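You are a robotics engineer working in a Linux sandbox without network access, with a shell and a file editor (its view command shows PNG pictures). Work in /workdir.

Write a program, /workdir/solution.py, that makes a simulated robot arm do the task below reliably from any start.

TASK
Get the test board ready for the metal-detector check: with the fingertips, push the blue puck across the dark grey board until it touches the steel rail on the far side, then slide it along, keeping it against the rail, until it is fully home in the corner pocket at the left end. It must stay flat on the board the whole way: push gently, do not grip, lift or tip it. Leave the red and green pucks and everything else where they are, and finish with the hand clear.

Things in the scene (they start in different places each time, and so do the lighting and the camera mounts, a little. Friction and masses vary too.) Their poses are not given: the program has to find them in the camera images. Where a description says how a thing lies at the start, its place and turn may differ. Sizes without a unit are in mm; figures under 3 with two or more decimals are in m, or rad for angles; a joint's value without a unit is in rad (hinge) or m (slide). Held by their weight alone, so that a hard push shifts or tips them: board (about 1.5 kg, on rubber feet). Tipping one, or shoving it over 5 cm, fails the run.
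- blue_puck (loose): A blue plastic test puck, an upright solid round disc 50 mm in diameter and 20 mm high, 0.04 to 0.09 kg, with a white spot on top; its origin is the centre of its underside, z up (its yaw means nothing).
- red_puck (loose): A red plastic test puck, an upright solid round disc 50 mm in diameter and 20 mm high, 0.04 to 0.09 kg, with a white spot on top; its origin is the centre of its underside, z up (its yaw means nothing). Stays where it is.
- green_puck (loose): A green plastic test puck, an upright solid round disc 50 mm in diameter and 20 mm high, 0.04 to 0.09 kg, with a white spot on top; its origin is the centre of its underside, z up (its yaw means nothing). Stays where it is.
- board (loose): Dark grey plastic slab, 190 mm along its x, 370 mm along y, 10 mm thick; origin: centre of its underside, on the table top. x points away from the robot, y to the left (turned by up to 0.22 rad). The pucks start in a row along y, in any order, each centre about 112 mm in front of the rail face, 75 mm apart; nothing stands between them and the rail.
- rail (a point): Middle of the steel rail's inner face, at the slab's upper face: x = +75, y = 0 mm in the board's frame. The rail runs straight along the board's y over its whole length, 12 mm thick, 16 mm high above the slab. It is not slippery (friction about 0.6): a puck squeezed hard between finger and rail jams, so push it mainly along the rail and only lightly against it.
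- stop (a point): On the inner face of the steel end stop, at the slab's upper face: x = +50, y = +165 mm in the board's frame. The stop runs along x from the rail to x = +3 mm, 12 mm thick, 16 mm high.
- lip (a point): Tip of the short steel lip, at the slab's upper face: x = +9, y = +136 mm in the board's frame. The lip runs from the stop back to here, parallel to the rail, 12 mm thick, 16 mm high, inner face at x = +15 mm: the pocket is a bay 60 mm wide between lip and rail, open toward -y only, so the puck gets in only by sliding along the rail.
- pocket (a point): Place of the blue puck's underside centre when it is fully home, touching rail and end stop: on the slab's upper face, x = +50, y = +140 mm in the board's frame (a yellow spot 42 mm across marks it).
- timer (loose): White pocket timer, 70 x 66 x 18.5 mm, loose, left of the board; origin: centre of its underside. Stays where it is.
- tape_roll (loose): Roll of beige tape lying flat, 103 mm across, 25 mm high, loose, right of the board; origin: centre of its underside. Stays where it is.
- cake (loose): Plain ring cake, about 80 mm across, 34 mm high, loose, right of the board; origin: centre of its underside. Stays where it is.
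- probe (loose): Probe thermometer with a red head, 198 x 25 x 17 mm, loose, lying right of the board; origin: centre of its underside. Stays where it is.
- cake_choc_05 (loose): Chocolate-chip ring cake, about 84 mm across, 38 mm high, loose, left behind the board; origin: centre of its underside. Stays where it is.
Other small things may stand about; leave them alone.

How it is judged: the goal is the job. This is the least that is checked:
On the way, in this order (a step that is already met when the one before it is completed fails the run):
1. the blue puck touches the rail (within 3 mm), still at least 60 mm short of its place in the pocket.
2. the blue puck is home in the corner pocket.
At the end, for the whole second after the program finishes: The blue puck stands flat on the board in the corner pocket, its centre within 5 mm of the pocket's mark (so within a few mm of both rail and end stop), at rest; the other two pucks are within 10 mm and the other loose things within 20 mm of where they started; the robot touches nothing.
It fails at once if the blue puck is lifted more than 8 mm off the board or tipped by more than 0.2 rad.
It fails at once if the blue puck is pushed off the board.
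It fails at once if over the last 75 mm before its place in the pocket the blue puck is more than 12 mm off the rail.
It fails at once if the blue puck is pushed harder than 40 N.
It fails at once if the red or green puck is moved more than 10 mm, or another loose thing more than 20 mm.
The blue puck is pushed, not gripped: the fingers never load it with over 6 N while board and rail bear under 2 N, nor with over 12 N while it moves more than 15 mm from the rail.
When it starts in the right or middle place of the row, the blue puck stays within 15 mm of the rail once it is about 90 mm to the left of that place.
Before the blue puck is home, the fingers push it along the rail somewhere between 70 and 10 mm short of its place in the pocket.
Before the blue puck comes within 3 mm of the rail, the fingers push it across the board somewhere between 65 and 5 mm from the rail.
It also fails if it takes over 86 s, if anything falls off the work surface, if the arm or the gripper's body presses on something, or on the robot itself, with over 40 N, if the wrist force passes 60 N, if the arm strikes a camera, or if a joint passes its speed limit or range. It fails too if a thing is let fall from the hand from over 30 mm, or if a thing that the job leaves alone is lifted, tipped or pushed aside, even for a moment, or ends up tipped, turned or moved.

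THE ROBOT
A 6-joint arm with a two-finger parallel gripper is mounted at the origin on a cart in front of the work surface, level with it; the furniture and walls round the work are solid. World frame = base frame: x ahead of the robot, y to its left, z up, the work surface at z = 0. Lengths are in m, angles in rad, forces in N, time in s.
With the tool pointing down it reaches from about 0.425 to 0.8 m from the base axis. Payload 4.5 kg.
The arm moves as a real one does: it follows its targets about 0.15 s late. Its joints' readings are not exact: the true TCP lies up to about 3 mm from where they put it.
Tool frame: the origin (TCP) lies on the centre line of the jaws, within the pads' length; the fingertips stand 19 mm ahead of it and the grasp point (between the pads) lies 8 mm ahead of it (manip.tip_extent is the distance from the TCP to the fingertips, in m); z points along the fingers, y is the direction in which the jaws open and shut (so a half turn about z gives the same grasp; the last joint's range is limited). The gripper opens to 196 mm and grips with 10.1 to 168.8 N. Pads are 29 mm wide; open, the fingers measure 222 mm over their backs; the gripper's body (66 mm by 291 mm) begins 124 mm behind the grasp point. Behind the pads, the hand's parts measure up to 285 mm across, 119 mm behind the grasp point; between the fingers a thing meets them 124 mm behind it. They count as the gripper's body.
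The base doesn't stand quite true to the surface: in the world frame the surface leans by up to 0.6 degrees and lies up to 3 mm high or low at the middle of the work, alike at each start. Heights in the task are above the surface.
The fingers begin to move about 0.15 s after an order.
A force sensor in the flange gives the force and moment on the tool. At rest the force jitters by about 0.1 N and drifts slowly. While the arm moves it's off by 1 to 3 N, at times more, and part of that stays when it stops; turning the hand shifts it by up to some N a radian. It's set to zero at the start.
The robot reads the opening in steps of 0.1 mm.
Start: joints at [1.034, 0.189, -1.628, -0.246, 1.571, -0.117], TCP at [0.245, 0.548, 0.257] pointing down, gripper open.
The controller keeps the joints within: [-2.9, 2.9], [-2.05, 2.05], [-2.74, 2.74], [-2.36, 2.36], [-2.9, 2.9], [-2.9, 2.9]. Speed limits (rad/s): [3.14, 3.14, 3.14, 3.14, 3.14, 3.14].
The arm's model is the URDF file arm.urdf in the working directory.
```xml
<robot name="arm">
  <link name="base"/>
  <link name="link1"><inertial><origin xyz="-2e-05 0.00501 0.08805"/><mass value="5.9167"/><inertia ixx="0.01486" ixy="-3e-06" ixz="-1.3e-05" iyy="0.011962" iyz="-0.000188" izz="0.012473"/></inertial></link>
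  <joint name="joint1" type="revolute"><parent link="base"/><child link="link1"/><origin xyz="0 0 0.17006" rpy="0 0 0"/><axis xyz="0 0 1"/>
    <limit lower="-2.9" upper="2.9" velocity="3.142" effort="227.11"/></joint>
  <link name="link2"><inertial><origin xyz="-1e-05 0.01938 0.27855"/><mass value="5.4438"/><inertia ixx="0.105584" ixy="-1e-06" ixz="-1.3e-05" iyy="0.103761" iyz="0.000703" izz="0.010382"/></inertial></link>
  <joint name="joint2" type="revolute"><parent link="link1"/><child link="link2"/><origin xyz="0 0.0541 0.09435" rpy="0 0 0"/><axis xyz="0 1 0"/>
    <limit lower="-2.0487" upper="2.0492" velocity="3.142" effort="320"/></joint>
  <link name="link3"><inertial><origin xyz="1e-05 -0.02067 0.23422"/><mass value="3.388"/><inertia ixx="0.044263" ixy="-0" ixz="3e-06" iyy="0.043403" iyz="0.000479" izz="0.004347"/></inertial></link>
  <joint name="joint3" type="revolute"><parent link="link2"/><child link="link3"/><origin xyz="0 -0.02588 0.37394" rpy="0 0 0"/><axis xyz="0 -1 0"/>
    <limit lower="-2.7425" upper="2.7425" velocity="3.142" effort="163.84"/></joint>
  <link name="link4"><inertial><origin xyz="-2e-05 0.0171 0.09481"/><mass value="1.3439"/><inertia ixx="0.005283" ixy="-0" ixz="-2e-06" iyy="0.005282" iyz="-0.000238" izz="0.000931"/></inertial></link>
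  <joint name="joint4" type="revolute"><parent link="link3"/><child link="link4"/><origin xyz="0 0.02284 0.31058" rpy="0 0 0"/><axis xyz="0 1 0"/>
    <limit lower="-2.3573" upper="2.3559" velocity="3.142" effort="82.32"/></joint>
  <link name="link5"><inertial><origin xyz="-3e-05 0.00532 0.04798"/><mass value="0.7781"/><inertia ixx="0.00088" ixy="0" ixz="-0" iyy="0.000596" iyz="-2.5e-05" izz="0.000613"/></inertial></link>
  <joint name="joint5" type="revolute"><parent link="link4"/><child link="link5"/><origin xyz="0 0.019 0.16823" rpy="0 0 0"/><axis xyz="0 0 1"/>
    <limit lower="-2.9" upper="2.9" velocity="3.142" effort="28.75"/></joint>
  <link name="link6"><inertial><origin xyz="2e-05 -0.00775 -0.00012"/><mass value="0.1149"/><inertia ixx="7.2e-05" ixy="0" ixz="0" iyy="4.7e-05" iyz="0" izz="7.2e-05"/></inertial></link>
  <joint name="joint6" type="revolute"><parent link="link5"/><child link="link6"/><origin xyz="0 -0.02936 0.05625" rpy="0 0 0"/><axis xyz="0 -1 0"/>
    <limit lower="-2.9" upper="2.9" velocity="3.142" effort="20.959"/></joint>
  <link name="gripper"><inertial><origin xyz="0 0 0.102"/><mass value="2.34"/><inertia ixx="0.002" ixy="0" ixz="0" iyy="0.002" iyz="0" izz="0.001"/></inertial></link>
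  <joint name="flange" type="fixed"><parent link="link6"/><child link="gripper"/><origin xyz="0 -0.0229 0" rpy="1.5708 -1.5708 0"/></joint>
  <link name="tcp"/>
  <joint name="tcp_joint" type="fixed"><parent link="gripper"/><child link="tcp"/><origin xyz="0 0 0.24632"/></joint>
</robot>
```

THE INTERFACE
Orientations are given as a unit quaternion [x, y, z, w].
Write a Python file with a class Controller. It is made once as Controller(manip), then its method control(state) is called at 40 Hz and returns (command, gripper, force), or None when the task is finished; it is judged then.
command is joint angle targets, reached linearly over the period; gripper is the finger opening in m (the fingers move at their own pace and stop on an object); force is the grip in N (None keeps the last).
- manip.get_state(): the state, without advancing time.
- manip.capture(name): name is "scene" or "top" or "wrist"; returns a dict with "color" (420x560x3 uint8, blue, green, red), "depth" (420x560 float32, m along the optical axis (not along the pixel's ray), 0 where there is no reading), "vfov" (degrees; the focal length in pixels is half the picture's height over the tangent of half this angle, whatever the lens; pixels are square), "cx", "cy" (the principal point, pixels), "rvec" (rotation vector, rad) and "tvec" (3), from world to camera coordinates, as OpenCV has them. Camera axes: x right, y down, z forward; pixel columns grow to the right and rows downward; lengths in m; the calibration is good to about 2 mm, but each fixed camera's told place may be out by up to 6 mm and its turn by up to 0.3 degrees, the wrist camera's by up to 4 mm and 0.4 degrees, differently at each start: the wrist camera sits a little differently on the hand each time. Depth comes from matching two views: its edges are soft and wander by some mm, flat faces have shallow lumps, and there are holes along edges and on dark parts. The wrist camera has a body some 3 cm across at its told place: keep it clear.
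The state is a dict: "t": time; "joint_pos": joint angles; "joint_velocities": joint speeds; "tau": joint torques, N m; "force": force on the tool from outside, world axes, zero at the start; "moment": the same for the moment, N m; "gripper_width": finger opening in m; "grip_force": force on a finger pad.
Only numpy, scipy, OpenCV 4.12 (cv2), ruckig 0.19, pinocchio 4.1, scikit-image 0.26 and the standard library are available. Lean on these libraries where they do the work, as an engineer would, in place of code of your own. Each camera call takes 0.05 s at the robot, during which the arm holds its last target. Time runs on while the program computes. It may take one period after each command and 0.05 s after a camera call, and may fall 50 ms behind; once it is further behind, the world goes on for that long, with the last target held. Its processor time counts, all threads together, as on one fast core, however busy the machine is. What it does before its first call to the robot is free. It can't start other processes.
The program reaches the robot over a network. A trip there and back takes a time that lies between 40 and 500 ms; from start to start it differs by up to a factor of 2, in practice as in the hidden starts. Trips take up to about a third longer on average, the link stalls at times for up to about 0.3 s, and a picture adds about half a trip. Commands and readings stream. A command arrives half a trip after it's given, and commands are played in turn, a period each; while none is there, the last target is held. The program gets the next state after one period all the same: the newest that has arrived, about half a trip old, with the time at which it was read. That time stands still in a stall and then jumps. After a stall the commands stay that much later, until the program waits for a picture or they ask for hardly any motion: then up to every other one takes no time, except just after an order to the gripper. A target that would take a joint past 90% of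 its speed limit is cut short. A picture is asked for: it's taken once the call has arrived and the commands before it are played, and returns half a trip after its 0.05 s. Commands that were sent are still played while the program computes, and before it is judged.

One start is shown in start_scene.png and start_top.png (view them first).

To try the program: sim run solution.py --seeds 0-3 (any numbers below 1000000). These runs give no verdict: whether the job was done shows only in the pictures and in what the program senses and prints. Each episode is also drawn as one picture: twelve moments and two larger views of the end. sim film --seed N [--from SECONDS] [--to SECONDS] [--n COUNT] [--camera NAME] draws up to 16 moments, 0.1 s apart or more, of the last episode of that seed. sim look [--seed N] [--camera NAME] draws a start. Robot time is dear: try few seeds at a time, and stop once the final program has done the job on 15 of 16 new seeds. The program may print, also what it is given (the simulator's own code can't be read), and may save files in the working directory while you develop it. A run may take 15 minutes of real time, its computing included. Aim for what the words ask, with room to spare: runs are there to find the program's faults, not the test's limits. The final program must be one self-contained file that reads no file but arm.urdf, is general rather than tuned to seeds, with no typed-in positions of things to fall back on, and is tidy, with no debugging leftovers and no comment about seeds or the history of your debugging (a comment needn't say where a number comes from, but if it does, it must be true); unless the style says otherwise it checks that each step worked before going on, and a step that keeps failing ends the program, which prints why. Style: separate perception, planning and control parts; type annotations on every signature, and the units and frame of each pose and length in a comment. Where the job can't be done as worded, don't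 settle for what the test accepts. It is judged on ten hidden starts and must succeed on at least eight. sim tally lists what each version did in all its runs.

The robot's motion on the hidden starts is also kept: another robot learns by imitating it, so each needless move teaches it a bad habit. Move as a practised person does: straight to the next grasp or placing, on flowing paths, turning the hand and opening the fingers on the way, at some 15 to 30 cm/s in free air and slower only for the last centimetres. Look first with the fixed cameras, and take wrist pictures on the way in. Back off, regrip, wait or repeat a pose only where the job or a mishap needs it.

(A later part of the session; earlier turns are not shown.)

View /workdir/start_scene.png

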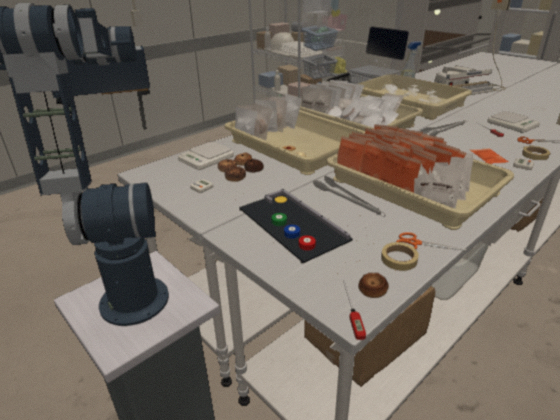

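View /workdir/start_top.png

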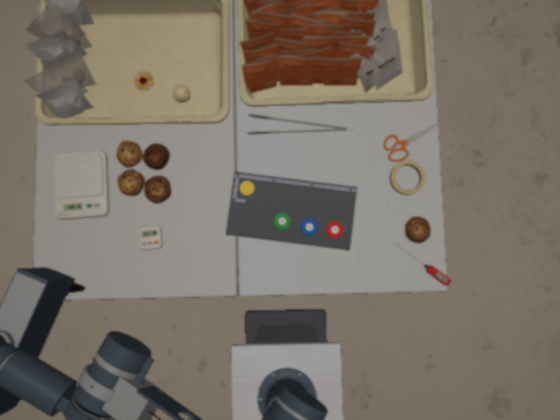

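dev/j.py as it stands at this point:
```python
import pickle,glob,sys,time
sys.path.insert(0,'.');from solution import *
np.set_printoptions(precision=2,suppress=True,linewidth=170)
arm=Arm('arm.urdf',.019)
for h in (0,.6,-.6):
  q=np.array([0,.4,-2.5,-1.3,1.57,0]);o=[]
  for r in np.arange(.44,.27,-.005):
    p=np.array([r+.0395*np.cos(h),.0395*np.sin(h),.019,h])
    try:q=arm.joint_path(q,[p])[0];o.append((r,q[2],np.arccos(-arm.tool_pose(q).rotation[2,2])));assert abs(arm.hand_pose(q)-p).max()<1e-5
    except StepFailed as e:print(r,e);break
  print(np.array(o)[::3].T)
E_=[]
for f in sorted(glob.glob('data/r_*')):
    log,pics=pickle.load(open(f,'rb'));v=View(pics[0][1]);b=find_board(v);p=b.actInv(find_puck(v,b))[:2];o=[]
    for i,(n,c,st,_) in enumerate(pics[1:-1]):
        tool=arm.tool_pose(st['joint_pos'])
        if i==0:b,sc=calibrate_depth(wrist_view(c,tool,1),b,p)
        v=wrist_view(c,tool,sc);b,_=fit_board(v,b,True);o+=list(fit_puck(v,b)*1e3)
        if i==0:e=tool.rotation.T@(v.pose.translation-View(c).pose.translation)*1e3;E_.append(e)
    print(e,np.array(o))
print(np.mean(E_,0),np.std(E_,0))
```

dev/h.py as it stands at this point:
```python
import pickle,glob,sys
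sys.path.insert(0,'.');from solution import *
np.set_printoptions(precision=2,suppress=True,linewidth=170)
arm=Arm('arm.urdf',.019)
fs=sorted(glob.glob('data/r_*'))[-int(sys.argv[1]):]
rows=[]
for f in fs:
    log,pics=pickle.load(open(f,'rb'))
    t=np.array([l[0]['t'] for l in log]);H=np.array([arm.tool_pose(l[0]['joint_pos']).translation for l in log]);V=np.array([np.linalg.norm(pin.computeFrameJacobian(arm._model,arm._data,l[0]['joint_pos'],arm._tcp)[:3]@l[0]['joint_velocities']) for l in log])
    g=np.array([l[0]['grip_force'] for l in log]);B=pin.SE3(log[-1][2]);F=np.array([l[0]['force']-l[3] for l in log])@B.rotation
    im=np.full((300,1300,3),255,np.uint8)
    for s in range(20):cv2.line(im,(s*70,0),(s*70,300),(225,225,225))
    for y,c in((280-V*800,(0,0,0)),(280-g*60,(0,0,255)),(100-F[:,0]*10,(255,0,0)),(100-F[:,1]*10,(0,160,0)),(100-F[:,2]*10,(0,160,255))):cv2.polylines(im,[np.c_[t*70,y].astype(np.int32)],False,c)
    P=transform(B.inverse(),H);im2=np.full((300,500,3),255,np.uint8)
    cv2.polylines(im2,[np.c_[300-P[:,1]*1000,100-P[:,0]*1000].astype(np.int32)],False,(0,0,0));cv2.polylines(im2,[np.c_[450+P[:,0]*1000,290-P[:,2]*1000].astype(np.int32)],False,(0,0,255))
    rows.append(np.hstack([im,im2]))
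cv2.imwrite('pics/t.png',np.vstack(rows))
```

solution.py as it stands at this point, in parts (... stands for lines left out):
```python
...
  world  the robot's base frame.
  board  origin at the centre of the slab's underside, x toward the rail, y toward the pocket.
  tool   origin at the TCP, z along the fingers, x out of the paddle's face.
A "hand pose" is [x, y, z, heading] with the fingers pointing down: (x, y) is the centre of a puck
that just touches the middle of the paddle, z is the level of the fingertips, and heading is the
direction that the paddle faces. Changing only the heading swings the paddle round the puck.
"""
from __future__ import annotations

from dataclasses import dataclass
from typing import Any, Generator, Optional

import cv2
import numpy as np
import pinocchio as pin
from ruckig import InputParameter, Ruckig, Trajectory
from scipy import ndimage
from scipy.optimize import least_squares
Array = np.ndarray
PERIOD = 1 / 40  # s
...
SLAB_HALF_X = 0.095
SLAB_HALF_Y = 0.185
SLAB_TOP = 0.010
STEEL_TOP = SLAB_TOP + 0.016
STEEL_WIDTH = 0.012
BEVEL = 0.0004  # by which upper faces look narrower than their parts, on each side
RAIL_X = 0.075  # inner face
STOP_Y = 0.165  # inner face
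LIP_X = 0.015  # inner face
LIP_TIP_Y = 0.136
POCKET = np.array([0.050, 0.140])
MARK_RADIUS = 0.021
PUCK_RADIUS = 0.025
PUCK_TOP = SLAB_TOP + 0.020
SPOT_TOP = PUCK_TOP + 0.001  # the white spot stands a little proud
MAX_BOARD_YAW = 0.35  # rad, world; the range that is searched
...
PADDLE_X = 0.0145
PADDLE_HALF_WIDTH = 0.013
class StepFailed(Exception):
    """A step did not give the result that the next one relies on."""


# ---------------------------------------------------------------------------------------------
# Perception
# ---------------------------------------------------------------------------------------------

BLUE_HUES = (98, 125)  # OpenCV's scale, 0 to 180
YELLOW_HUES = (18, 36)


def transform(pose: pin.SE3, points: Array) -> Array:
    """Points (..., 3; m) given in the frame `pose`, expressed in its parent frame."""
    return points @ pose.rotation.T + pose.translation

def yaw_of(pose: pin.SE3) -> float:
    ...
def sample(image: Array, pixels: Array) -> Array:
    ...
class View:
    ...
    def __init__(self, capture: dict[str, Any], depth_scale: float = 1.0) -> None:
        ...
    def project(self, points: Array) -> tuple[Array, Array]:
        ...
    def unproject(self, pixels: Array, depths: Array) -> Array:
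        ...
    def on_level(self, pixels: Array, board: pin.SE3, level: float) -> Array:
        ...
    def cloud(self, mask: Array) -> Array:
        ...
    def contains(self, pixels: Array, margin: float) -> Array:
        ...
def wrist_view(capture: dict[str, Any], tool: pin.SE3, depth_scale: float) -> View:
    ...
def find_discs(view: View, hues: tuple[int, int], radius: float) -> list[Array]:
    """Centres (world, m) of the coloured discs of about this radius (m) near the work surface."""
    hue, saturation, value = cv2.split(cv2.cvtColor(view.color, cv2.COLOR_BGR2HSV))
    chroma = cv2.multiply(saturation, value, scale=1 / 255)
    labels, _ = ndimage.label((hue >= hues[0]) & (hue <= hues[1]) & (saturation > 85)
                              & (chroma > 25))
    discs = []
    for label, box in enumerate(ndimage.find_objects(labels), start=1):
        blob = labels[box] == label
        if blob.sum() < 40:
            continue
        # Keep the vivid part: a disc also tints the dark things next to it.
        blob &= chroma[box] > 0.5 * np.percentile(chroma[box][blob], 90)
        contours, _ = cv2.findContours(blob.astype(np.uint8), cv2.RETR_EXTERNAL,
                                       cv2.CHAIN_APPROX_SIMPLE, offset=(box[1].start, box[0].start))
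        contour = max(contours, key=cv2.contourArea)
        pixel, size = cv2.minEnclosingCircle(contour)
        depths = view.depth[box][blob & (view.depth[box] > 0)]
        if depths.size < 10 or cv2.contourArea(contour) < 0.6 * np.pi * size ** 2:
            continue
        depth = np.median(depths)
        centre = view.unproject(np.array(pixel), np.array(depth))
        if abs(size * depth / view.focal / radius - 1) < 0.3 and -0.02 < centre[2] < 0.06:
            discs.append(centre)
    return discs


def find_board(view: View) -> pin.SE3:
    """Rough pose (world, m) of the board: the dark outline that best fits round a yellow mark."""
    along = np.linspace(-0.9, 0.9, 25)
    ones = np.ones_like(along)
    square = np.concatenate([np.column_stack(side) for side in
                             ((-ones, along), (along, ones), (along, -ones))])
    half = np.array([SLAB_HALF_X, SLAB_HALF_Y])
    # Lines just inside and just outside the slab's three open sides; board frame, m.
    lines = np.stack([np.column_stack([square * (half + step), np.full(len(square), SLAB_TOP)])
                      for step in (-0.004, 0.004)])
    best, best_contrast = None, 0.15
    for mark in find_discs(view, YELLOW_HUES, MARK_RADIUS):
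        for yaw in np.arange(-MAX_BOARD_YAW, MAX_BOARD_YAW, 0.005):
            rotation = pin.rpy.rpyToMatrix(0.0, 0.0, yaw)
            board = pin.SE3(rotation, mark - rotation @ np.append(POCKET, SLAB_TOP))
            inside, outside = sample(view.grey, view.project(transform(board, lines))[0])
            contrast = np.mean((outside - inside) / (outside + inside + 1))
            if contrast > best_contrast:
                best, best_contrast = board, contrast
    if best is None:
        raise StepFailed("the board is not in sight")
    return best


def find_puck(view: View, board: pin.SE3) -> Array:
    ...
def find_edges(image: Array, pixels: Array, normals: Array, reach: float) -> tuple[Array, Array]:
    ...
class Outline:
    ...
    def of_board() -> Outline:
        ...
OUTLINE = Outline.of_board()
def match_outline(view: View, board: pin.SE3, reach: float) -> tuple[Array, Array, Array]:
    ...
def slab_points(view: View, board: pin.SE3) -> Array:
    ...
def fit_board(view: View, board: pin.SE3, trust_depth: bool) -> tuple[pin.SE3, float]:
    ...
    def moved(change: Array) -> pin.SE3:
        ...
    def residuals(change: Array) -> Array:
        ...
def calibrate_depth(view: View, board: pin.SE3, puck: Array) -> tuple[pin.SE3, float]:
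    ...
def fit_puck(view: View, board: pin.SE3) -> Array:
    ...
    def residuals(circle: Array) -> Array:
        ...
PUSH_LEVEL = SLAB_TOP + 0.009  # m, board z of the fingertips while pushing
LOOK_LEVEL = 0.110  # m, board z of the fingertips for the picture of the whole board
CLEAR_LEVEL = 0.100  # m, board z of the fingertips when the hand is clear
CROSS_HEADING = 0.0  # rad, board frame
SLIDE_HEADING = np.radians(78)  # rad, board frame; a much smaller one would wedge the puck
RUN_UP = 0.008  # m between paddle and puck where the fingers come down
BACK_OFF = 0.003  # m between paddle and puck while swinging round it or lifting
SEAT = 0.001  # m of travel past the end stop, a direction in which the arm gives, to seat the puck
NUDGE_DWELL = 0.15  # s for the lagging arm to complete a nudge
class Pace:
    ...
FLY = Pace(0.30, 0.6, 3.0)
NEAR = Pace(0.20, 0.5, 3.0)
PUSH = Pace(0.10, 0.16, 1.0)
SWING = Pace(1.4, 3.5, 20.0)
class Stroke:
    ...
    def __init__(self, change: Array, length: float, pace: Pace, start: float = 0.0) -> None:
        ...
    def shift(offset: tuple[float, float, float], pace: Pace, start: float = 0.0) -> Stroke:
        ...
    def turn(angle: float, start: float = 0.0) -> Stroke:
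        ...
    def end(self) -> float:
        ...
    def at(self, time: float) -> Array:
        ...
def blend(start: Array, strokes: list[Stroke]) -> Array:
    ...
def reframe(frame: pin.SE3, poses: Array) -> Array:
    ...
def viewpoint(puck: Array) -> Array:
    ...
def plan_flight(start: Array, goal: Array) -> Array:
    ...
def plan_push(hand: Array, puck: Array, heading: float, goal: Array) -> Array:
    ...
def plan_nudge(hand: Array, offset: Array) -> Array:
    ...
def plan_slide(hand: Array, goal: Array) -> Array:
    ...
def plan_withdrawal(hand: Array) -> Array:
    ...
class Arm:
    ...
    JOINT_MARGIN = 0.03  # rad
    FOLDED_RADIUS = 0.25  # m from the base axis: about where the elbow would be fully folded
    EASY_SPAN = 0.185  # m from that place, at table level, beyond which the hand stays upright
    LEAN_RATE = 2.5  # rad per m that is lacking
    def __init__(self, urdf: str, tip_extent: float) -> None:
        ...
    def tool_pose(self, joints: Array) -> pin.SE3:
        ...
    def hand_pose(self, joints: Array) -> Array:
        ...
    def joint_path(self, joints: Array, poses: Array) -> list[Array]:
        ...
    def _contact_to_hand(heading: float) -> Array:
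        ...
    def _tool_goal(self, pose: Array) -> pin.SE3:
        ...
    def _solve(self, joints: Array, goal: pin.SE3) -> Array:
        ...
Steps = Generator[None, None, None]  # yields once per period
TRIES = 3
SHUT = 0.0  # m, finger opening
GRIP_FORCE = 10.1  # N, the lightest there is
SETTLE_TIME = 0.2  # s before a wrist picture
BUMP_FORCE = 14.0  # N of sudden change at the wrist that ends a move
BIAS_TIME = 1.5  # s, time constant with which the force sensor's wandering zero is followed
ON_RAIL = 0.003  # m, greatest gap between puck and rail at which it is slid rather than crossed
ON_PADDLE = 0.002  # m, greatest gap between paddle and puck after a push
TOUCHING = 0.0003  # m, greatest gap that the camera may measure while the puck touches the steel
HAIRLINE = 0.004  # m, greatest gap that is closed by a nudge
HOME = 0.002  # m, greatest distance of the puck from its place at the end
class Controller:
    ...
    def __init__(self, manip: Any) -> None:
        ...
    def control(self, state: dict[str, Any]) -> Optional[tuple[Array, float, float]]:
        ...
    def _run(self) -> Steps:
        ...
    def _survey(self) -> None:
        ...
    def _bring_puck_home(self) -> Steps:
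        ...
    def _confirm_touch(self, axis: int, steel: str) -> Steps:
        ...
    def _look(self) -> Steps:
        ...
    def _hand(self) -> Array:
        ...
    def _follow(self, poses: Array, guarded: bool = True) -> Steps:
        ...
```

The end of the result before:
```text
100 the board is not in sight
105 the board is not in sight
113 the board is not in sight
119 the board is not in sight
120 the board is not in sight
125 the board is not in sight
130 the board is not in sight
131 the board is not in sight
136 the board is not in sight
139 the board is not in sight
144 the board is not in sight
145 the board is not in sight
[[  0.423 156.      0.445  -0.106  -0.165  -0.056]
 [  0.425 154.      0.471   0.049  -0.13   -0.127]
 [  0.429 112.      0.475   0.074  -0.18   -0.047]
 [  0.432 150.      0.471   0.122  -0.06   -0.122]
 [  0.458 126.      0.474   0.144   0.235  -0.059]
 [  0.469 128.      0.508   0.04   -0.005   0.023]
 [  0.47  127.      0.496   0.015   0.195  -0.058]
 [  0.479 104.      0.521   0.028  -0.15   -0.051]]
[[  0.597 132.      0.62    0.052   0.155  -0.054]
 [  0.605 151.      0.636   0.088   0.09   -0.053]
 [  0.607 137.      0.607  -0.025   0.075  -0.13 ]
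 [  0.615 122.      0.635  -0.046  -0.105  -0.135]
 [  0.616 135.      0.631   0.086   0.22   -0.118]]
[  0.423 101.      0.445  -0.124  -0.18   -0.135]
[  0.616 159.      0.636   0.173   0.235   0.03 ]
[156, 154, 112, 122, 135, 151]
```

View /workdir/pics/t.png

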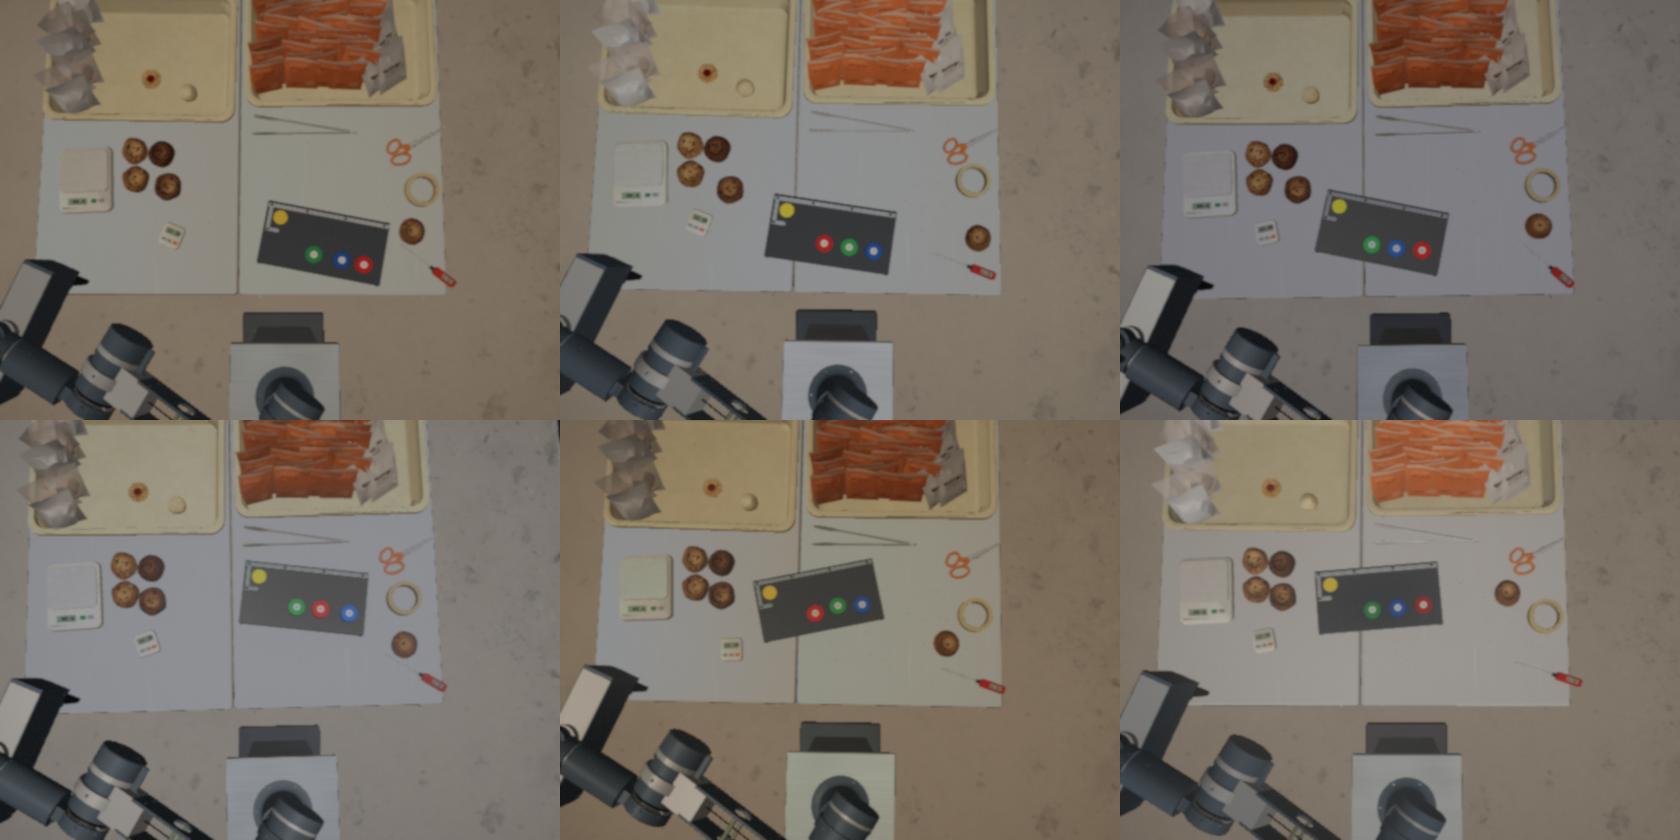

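```bash
cd /workdir; cat > dev/l.py <<'E'
import pickle,glob,sys
sys.path.insert(0,'.');import solution as S;from solution import *
np.set_printoptions(precision=3,suppress=True,linewidth=170)
c=pickle.load(open(sorted(glob.glob('data/g_*'))[0],'rb'))['top'];v=View(c)
vv,uu=np.mgrid[:420,:560];P=v.on_level(np.dstack([uu,vv]).astype(float),pin.SE3.Identity(),.02);dep=v.project(P)[1].astype(np.float32)
I=[]
for s in (100,105,113,119,120,125,130,131,136,139,144,145):
    c['color']=cv2.imread(f'data/look/{s}.png');c['depth']=dep;v=View(c);hsv=cv2.cvtColor(c['color'],cv2.COLOR_BGR2HSV)
    print(s,[(d[:2],hsv[tuple(v.project(d)[0].astype(int)[::-1])]) for d in find_discs(v,YELLOW_HUES,.021)]);I.append(cv2.resize(c['color'][120:300,170:410],None,fx=1.8,fy=1.8))
cv2.imwrite('pics/t.png',np.vstack([np.hstack(I[i:i+4]) for i in(0,4,8)]))
E
python dev/l.py
```

View /workdir/pics/t.png

```text
100 [(array([0.674, 0.171]), array([ 31, 138, 164], dtype=uint8))]
105 [(array([0.571, 0.132]), array([ 30, 151, 165], dtype=uint8))]
113 [(array([0.621, 0.035]), array([ 30, 148, 153], dtype=uint8))]
119 [(array([0.686, 0.112]), array([ 30, 145, 160], dtype=uint8))]
120 [(array([0.64 , 0.089]), array([ 30, 159, 160], dtype=uint8))]
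125 [(array([0.638, 0.22 ]), array([ 31, 143, 164], dtype=uint8))]
130 [(array([0.539, 0.065]), array([ 30, 145, 160], dtype=uint8))]
131 [(array([0.677, 0.081]), array([ 31, 162, 156], dtype=uint8))]
136 [(array([0.55 , 0.089]), array([ 27, 153, 148], dtype=uint8))]
139 [(array([0.569, 0.217]), array([ 30, 158, 168], dtype=uint8))]
144 [(array([0.609, 0.056]), array([ 28, 146, 166], dtype=uint8))]
145 [(array([0.567, 0.107]), array([ 31, 165, 155], dtype=uint8))]
```

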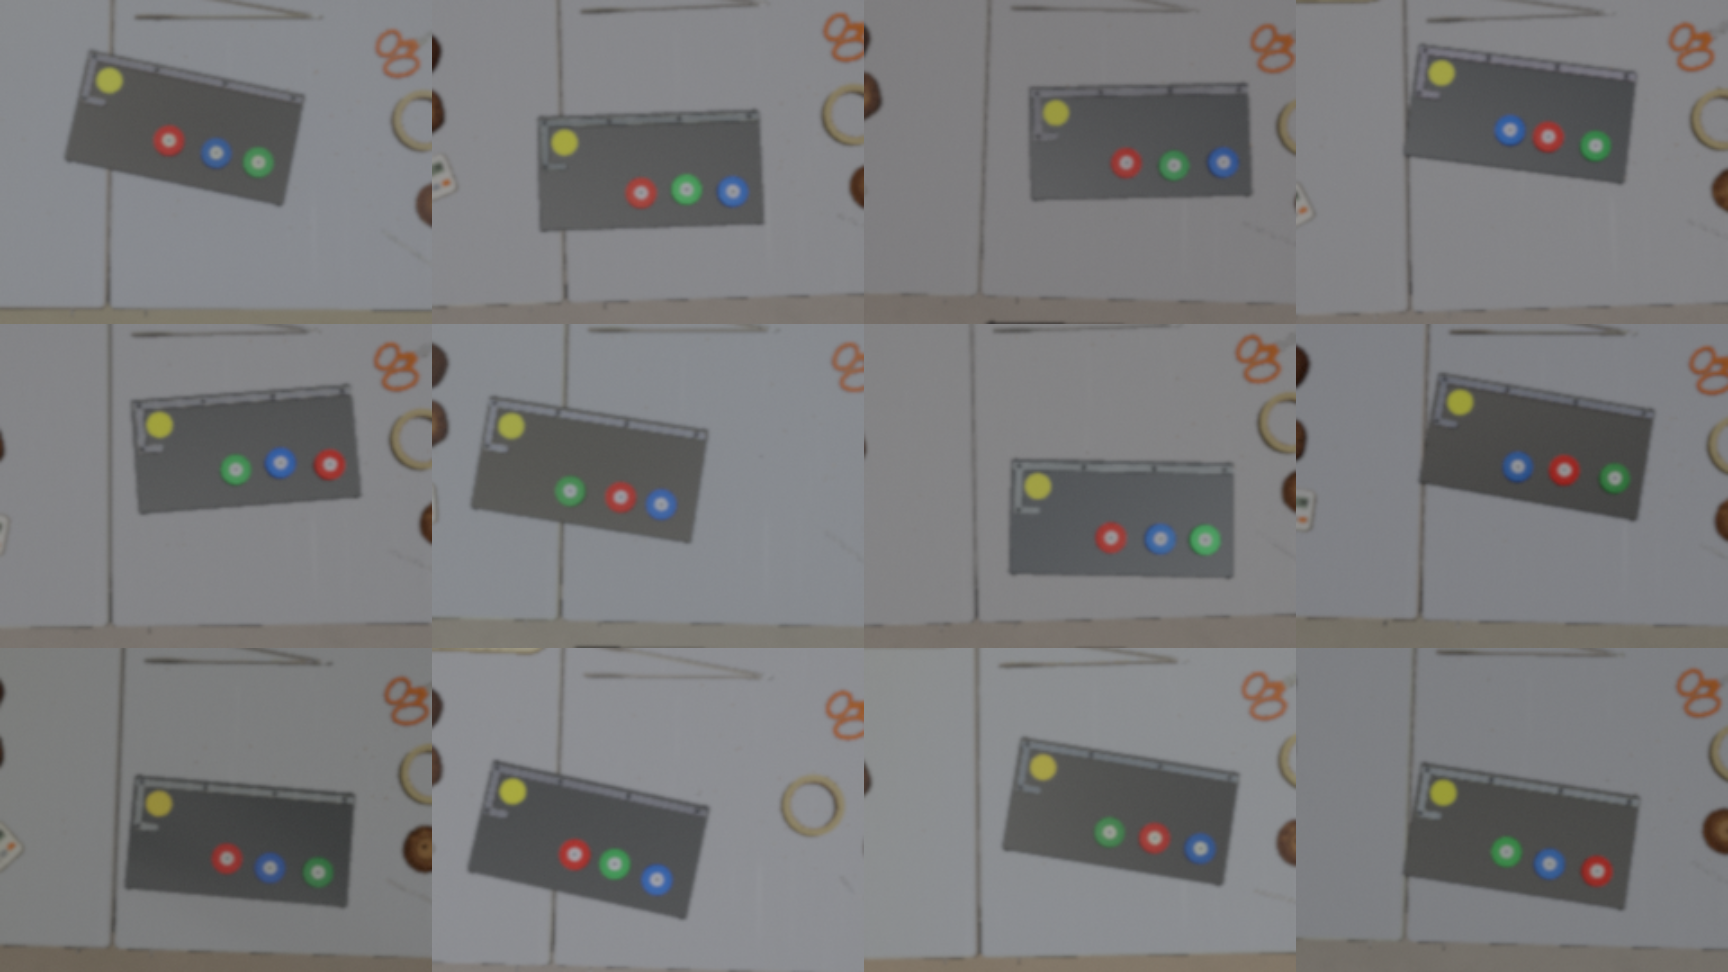

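```bash
cd /workdir; sed -i 's/best, best_contrast = None, 0.15/best, best_contrast = None, 0.03/; s/(saturation > 85)/(saturation > 65)/; s/YELLOW_HUES = (18, 36)/YELLOW_HUES = (17, 39)/; s/BLUE_HUES = (98, 125)/BLUE_HUES = (95, 125)/' solution.py
cat > dev/m.py <<'E'
import pickle,glob,sys
sys.path.insert(0,'.');from solution import *
src=open('solution.py').read().replace("    if best is None:\n","    CON.append(best_contrast)\n    if best is None:\n");CON=[];exec(src.replace('from __future__ import annotations','from __future__ import annotations\n'))
np.set_printoptions(precision=3,suppress=True,linewidth=170)
c=pickle.load(open(sorted(glob.glob('data/g_*'))[0],'rb'))['top'];v=View(c)
vv,uu=np.mgrid[:420,:560];P=v.on_level(np.dstack([uu,vv]).astype(float),pin.SE3.Identity(),.02);dep=v.project(P)[1].astype(np.float32)
out=[];I=[]
for s in range(100,160):
    c['color']=cv2.imread(f'data/look/{s}.png');c['depth']=dep;v=View(c);hsv=cv2.cvtColor(c['color'],cv2.COLOR_BGR2HSV)
    try:
        b=find_board(v);p=find_puck(v,b);at=lambda w:hsv[tuple(v.project(w)[0].round().astype(int)[::-1])]
        out.append((s,CON[-1],np.hypot(*p[:2]),*at(p+[.017,0,0]),*at(b.act(np.array([.05,.14,.01]))),*at(b.act(np.array([.03,0,.01]))),*b.actInv(p)[:2]))
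    except StepFailed as e:print(s,e)
out=np.array(out);print(out.min(0),out.max(0),out[out[:,1].argsort()[:4]],out[out[:,4].argsort()[:3]],out[out[:,2].argsort()[:4],:3],sep='\n')
E
python dev/m.py; python dev/j.py 2>&1| tail -11
```

```text
[100.      0.11    0.423 107.    138.    107.     22.    138.    140.      0.      0.     44.     -0.045  -0.135]
[159.      0.312   0.616 111.    194.    164.     31.    192.    181.    120.     31.     92.     -0.028   0.03 ]
[[113.      0.11    0.589 109.    164.    143.     30.    148.    153.    105.      6.     83.     -0.04   -0.129]
 [130.      0.117   0.473 107.    160.    159.     30.    144.    159.    102.     14.     92.     -0.034  -0.059]
 [145.      0.129   0.457 108.    161.    146.     30.    161.    155.     60.      3.     74.     -0.039  -0.047]
 [119.      0.131   0.591 108.    175.    157.     30.    145.    160.    105.     12.     82.     -0.03    0.016]]
[[151.      0.216   0.605 111.    138.    124.     25.    162.    170.    120.      4.     63.     -0.037  -0.052]
 [138.      0.185   0.549 110.    139.    134.     22.    159.    164.      0.      0.     69.     -0.042  -0.05 ]
 [134.      0.256   0.483 109.    141.    137.     25.    177.    166.     60.      4.     71.     -0.039   0.023]]
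[[156.      0.21    0.423]
 [154.      0.223   0.425]
 [139.      0.148   0.427]
 [112.      0.18    0.429]]
[0.86 1.9  0.  ] [-40.04  19.28  48.01  19.    49.87 136.97  49.73 139.78]
[ 1.39 -1.79 -0.  ] [-36.88 -50.09  48.12 -49.72  49.97 137.5   49.8  139.63]
[ 2.21 -1.76  0.  ] [-40.54 -53.42  47.78 -54.47  49.95 136.91  49.75 139.4 ]
[-1.09 -0.59  0.  ] [ -38.38 -129.67   47.68 -129.95   50.35  136.9    50.12  139.84]
[-3.6  -1.34 -0.  ] [-43.77 -49.3   49.92 -50.9   49.94 139.15  49.81 139.86]
[-0.62 -1.8  -0.  ] [-34.98 -59.88  49.54 -60.24  49.87 139.16  49.64 139.71]
[-0.49  0.57  0.  ] [ -40.84 -131.31   49.39 -131.56   50.07  138.71   49.75  139.78]
[-1.82 -0.77  0.  ] [-35.77  18.56  49.9   18.63  50.11  18.58  49.87 139.27  49.82 139.78]
[-1.06 -2.65 -0.  ] [-34.66  25.19  49.77  24.46  49.85 139.1   49.61 139.72]
[0.14 0.64 0.  ] [-42.94 -55.62  49.54 -57.46  49.89 139.17  49.81 139.74]
[-0.41 -0.76  0.  ] [1.58 1.34 0.  ]
```

```bash
cd /workdir; cat solution.py dev/suffix.py > dev/run.py; for s in 156 139 135 130 113; do sim run dev/run.py --seeds $s-$s | grep -v '^1 run' > data/o_$s.txt; cat data/o_$s.txt; done; python dev/h.py 5
python - <<'E'
import pickle,glob,cv2,numpy as np
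R=[]
for f in sorted(glob.glob('/workdir/data/r_*'))[-5:]:
    log,pics=pickle.load(open(f,'rb'));R.append(np.hstack([cv2.resize(p[1]['color'][:290],None,fx=.8,fy=.8) for p in pics[1:5]]))
cv2.imwrite('/workdir/pics/u.png',np.vstack(R))
E
```

View /workdir/pics/u.png

View /workdir/pics/t.png

```text
seed 156: ran (17.39 s, 0.05 s of it while the program computed)
  peaks (forces smoothed over 0.04 s; joint_speed as a share of its limit): {'wrist_N': 11.62, 'joint_speed': 0.46}
  printed:
    t 5.03 sc 1.0072 B [ 448.26 -116.21    0.17] [   7.12   -4.41 -196.58] puck [-41.5 -60.3] hand [-44.12 -26.73 110.53] lag [-0.05 -0.04 -0.05]
    t 8.24 sc 1.0072 B [ 448.18 -115.29   -0.46] [   6.61  -14.38 -196.62] puck [ 49.87 -61.16] hand [ 49.78 -61.18  18.8 ] lag [ 0.67 -0.01  0.31]
    t 13.27 sc 1.0072 B [ 446.54 -113.08   -1.62] [  10.09    3.55 -195.1 ] puck [ 49.77 139.25] hand [ 51.88 138.52  20.65] lag [-0.01  0.64  0.04]
    t 15.53 sc 1.0072 B [ 446.92 -112.35   -1.69] [  10.77    0.74 -194.99] puck [ 49.8  139.37] hand [ 50.51 133.42  99.59] lag [ 0.18 -0.1   0.26]
    Done: the blue puck is home in the pocket.
      seg grip max 0.00 bump 3.11;  seg grip max 0.10 bump 2.21;  seg grip max 3.76 bump 9.58;  seg grip max 3.54 bump 5.34;
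seed 156 drawn, picture: /workdir/pics/film_16_156.png
seed 139: ran (17.47 s, 0.06 s of it while the program computed)
  peaks (forces smoothed over 0.04 s; joint_speed as a share of its limit): {'wrist_N': 2.91, 'joint_speed': 0.47}
  printed:
    t 4.32 sc 1.0079 B [503.    81.18   3.15] [  -0.19    1.62 -195.21] puck [ -42.61 -124.76] hand [-42.13 -55.26 112.19] lag [-0.02 -0.11 -0.06]
    t 7.73 sc 1.0079 B [503.69  81.62   2.78] [  -0.26   -3.63 -195.49] puck [  49.59 -125.89] hand [  49.51 -125.27   19.1 ] lag [ 0.04 -0.04 -0.  ]
    t 13.66 sc 1.0079 B [502.34  84.02   2.48] [   8.57  -10.79 -196.46] puck [ 50.06 139.76] hand [ 51.8  139.04  17.78] lag [-0.01  0.08  0.02]
    t 15.50 sc 1.0079 B [502.79  84.09   2.24] [   8.31   -4.77 -195.97] puck [ 49.79 139.64] hand [ 49.41 133.03 100.3 ] lag [0.16 0.02 0.28]
    Done: the blue puck is home in the pocket.
      seg grip max 0.00 bump 3.16;  seg grip max 0.11 bump 2.18;  seg grip max 1.16 bump 2.77;  seg grip max 0.47 bump 2.53;
seed 139 drawn, picture: /workdir/pics/film_17_139.png
seed 135: ran (18.89 s)
  peaks (forces smoothed over 0.04 s; joint_speed as a share of its limit): {'wrist_N': 7.77, 'joint_speed': 0.46}
  printed:
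    t 4.58 sc 1.0007 B [606.6   77.15  -1.95] [  8.6   -0.19 207.87] puck [ -42.81 -125.8 ] hand [-51.21 -53.03 115.01] lag [-0.08 -0.14 -0.1 ]
    t 8.17 sc 1.0007 B [607.28  77.23  -1.68] [  7.09  -7.64 207.65] puck [  49.67 -125.83] hand [  49.4  -125.78   18.15] lag [0.08 0.02 0.02]
    t 14.30 sc 1.0007 B [605.14  78.38  -1.84] [  1.02  -0.43 209.14] puck [ 49.93 139.36] hand [ 52.03 138.83  19.65] lag [-0.1   0.41 -0.11]
    t 16.75 sc 1.0007 B [605.2   78.35  -2.48] [  2.75   1.78 209.37] puck [ 49.7  139.31] hand [ 50.28 134.22 100.27] lag [ 0.14 -0.    0.25]
    Done: the blue puck is home in the pocket.
      seg grip max 0.00 bump 2.75;  seg grip max 0.10 bump 2.47;  seg grip max 1.74 bump 3.19;  seg grip max 3.45 bump 5.78;
seed 135 drawn, picture: /workdir/pics/film_18_135.png
seed 130: ran (17.62 s)
  peaks (forces smoothed over 0.04 s; joint_speed as a share of its limit): {'wrist_N': 6.93, 'joint_speed': 0.46}
  printed:
    t 5.03 sc 1.0091 B [ 459.49 -108.65    1.04] [  4.39  -0.74 -42.95] puck [-34.36 -61.2 ] hand [-48.48 -12.78 108.38] lag [-0.04 -0.05 -0.02]
    t 8.30 sc 1.0091 B [ 459.4  -108.62    0.46] [  5.06  -7.25 -43.44] puck [ 49.76 -61.65] hand [ 49.84 -61.26  19.12] lag [0.4  0.07 0.17]
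    t 13.29 sc 1.0091 B [ 459.01 -106.48   -0.19] [  8.02  -1.94 -45.48] puck [ 49.74 139.23] hand [ 49.95 139.04  19.78] lag [0.14 0.01 0.03]
    t 15.65 sc 1.0091 B [ 459.71 -106.16   -0.59] [ 11.28  -0.16 -44.05] puck [ 49.63 139.74] hand [ 48.04 133.86  99.86] lag [ 0.14 -0.    0.2 ]
    Done: the blue puck is home in the pocket.
      seg grip max 0.00 bump 2.98;  seg grip max 0.08 bump 2.74;  seg grip max 2.69 bump 7.16;  seg grip max 0.93 bump 2.23;
seed 130 drawn, picture: /workdir/pics/film_19_130.png
seed 113: ran (19.06 s, 0.05 s of it while the program computed)
  peaks (forces smoothed over 0.04 s; joint_speed as a share of its limit): {'wrist_N': 2.44, 'joint_speed': 0.45}
  printed:
    t 5.14 sc 1.0047 B [ 558.74 -126.61    1.3 ] [-0.81 -0.4  39.52] puck [ -40.38 -134.83] hand [-45.22 -49.56 117.02] lag [-0.11 -0.11 -0.16]
    t 8.73 sc 1.0047 B [ 559.07 -125.39    0.46] [ -1.05 -13.42  39.94] puck [  49.87 -136.82] hand [  49.75 -136.04   19.11] lag [ 0.07 -0.02  0.05]
    t 14.65 sc 1.0047 B [ 557.21 -122.9     0.55] [ 6.66 -9.33 38.12] puck [ 49.87 139.06] hand [ 51.46 138.6   18.22] lag [-0.03  0.07 -0.03]
    t 17.04 sc 1.0047 B [ 558.33 -122.81   -0.13] [11.91 -8.22 39.45] puck [ 49.72 139.81] hand [ 49.02 134.26  99.82] lag [ 0.12 -0.09  0.22]
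    Done: the blue puck is home in the pocket.
      seg grip max 0.00 bump 3.13;  seg grip max 0.11 bump 3.53;  seg grip max 0.31 bump 2.75;  seg grip max 1.22 bump 1.93;
seed 113 drawn, picture: /workdir/pics/film_20_113.png
```

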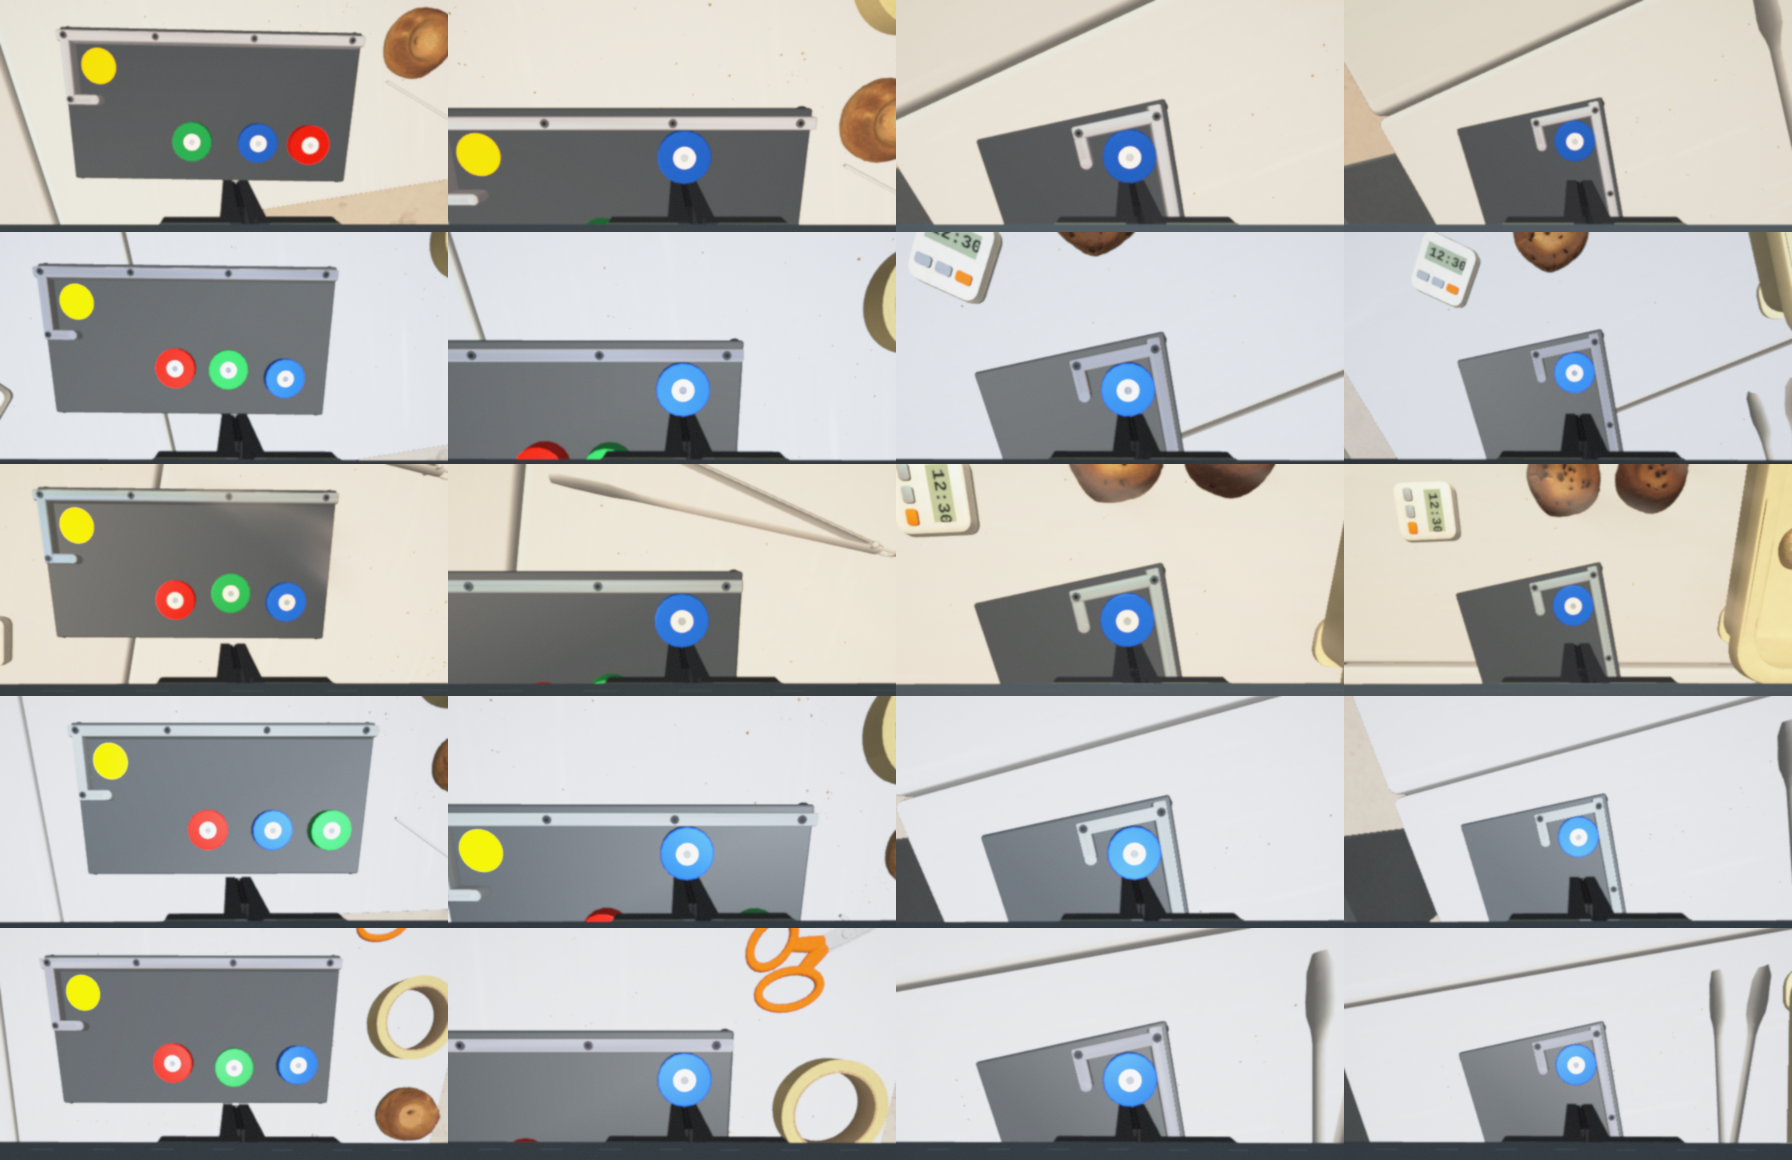

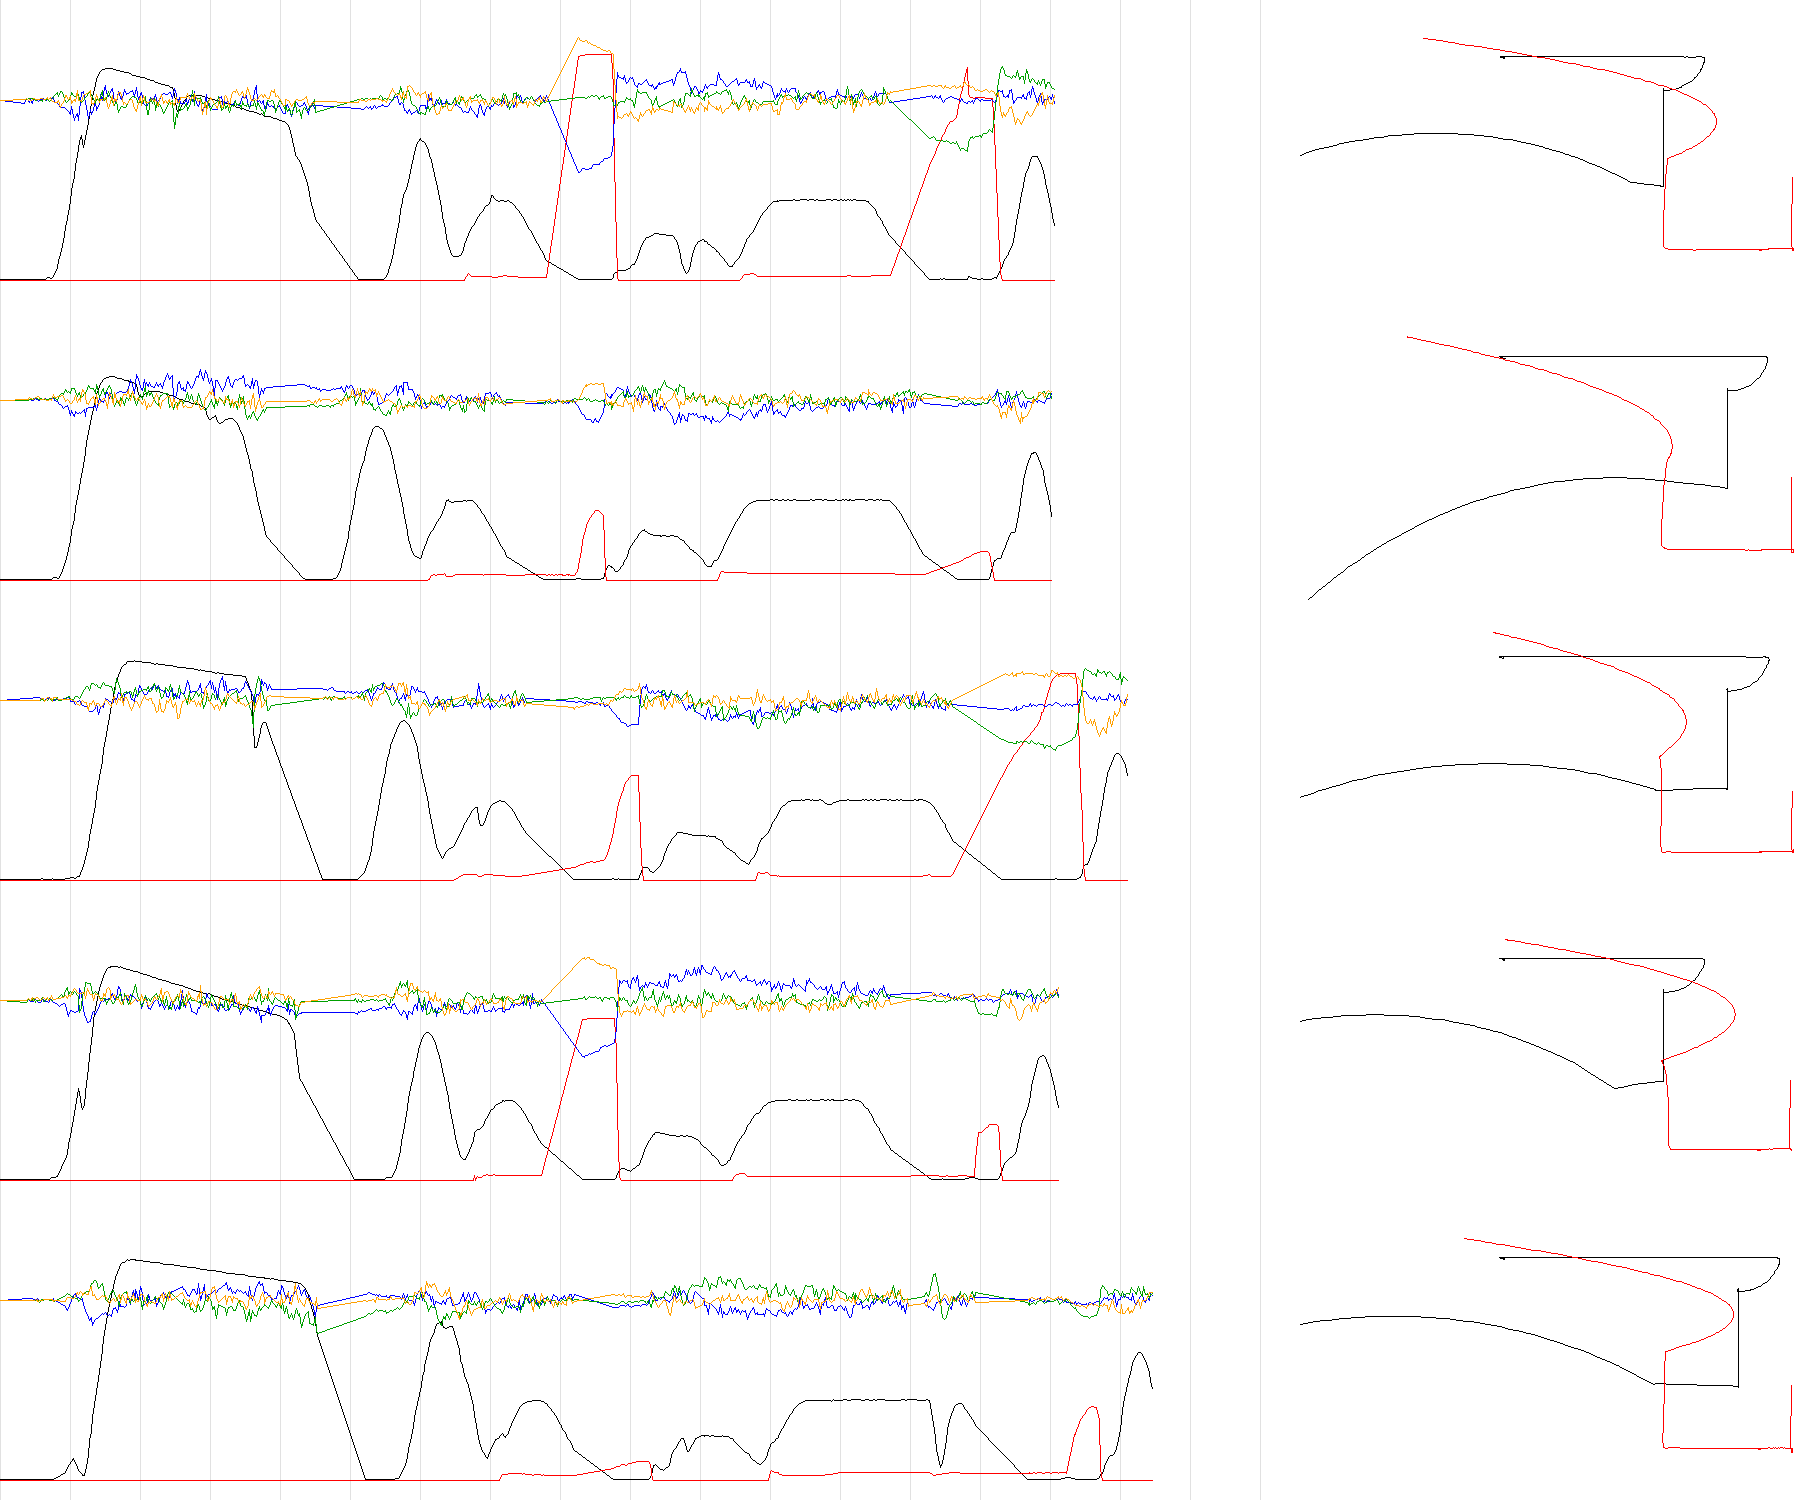

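```bash
cd /workdir; cat > dev/n.py <<'E'
import pickle,glob,sys,time
sys.path.insert(0,'.');from solution import *
np.set_printoptions(precision=2,suppress=True,linewidth=190)
arm=Arm('arm.urdf',.019);A=[]
for f in sorted(glob.glob('data/r_*')):
    log,pics=pickle.load(open(f,'rb'));v=View(pics[0][1]);b=find_board(v);p=b.actInv(find_puck(v,b))[:2];o=[]
    for i,(n,c,st,_) in enumerate(pics[1:3]):
        tool=arm.tool_pose(st['joint_pos'])
        if i==0:b,sc=calibrate_depth(wrist_view(c,tool,1),b,p)
        v=wrist_view(c,tool,sc);b,_=fit_board(v,b,True)
        g=np.zeros((420,560),bool);g[::3,::3]=1;P=transform(tool.inverse(),v.cloud(g))*1e3;P=P[(abs(P[:,0]-33)<8)&(P[:,2]<-135)&(P[:,2]>-185)]
        k=np.linalg.lstsq(np.c_[np.ones(len(P)),P[:,1]/1e3,(P[:,2]+160)/1e3],P[:,0]-33,rcond=None)[0]
        o+=[*k,pin.rpy.matrixToRpy(b.rotation)[1]*1e3,*(b.act(np.array([.05,p[1],.03]))@tool.rotation[:,0]*1e3,)]
    o[9]-=o[4];o[4]=np.ptp(P[:,1]);A.append(o);print(np.array(o))
A=np.array(A);print(np.corrcoef(A[:,[0,2,3,9]].T),np.polyfit(A[:,0],A[:,3],1),np.polyfit(A[:,0],A[:,9],1),A.mean(0),A.std(0))
E
python dev/n.py
```

```text
[  0.52   2.77  -1.9    0.87 170.1    0.5    2.42  -2.21  -2.41  -0.14]
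[  0.41   2.85  -1.62   3.18 169.37   0.5    2.68  -1.8   -7.99  -0.13]
[  0.37  -2.17   0.12   1.64 169.89   0.25  -2.47  -0.13  -5.16  -0.44]
[  0.33   0.89  -1.49   1.44 168.47   0.39   0.75  -2.04  -7.26   1.77]
[  0.4   -2.35   1.21   0.53 168.16   0.36  -2.76   0.86  -7.09  -0.14]
[  0.48   3.02  -2.3    3.81 168.61   0.56   2.04  -1.51   0.69   0.3 ]
[  0.82   6.07  -3.89   6.42 169.82   0.6    4.45  -3.87  -4.87  -0.36]
[  0.45   4.27  -1.83   2.4  167.81   0.53   4.08  -2.07  -9.25   0.09]
[ -0.27   0.67   3.78  -2.   168.63  -0.24   0.52   3.39 -12.81  -0.41]
[  0.43  -1.69  -1.74   1.1  167.49   0.45  -3.24  -1.84  -8.14   0.08]
[ -0.52  -0.55   5.4   -4.41 167.92  -0.46  -0.89   4.99 -14.38   0.92]
[  0.1    0.85   0.46   1.62 168.57   0.22   0.52  -0.06  -3.63  -0.14]
[  0.4    1.93  -1.4   -0.19 168.6    0.66   1.6   -1.18  -7.64   1.76]
[  0.05   5.86   1.22  -0.74 170.25   0.03   5.73   1.05  -7.25  -0.6 ]
[  0.05   0.03   2.99  -0.4  166.6    0.03  -0.3    3.05 -13.42   0.26]
[[ 1.   -0.94  0.88 -0.08]
 [-0.94  1.   -0.87 -0.03]
 [ 0.88 -0.87  1.   -0.23]
 [-0.08 -0.03 -0.23  1.  ]] [ 6.66 -0.76] [-0.18  0.24] [  0.27   1.5   -0.07   1.02 168.69   0.29   1.01  -0.22  -7.37   0.19] [0.32 2.58 2.49 2.45 1.   0.31 2.58 2.39 3.96 0.71]
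```

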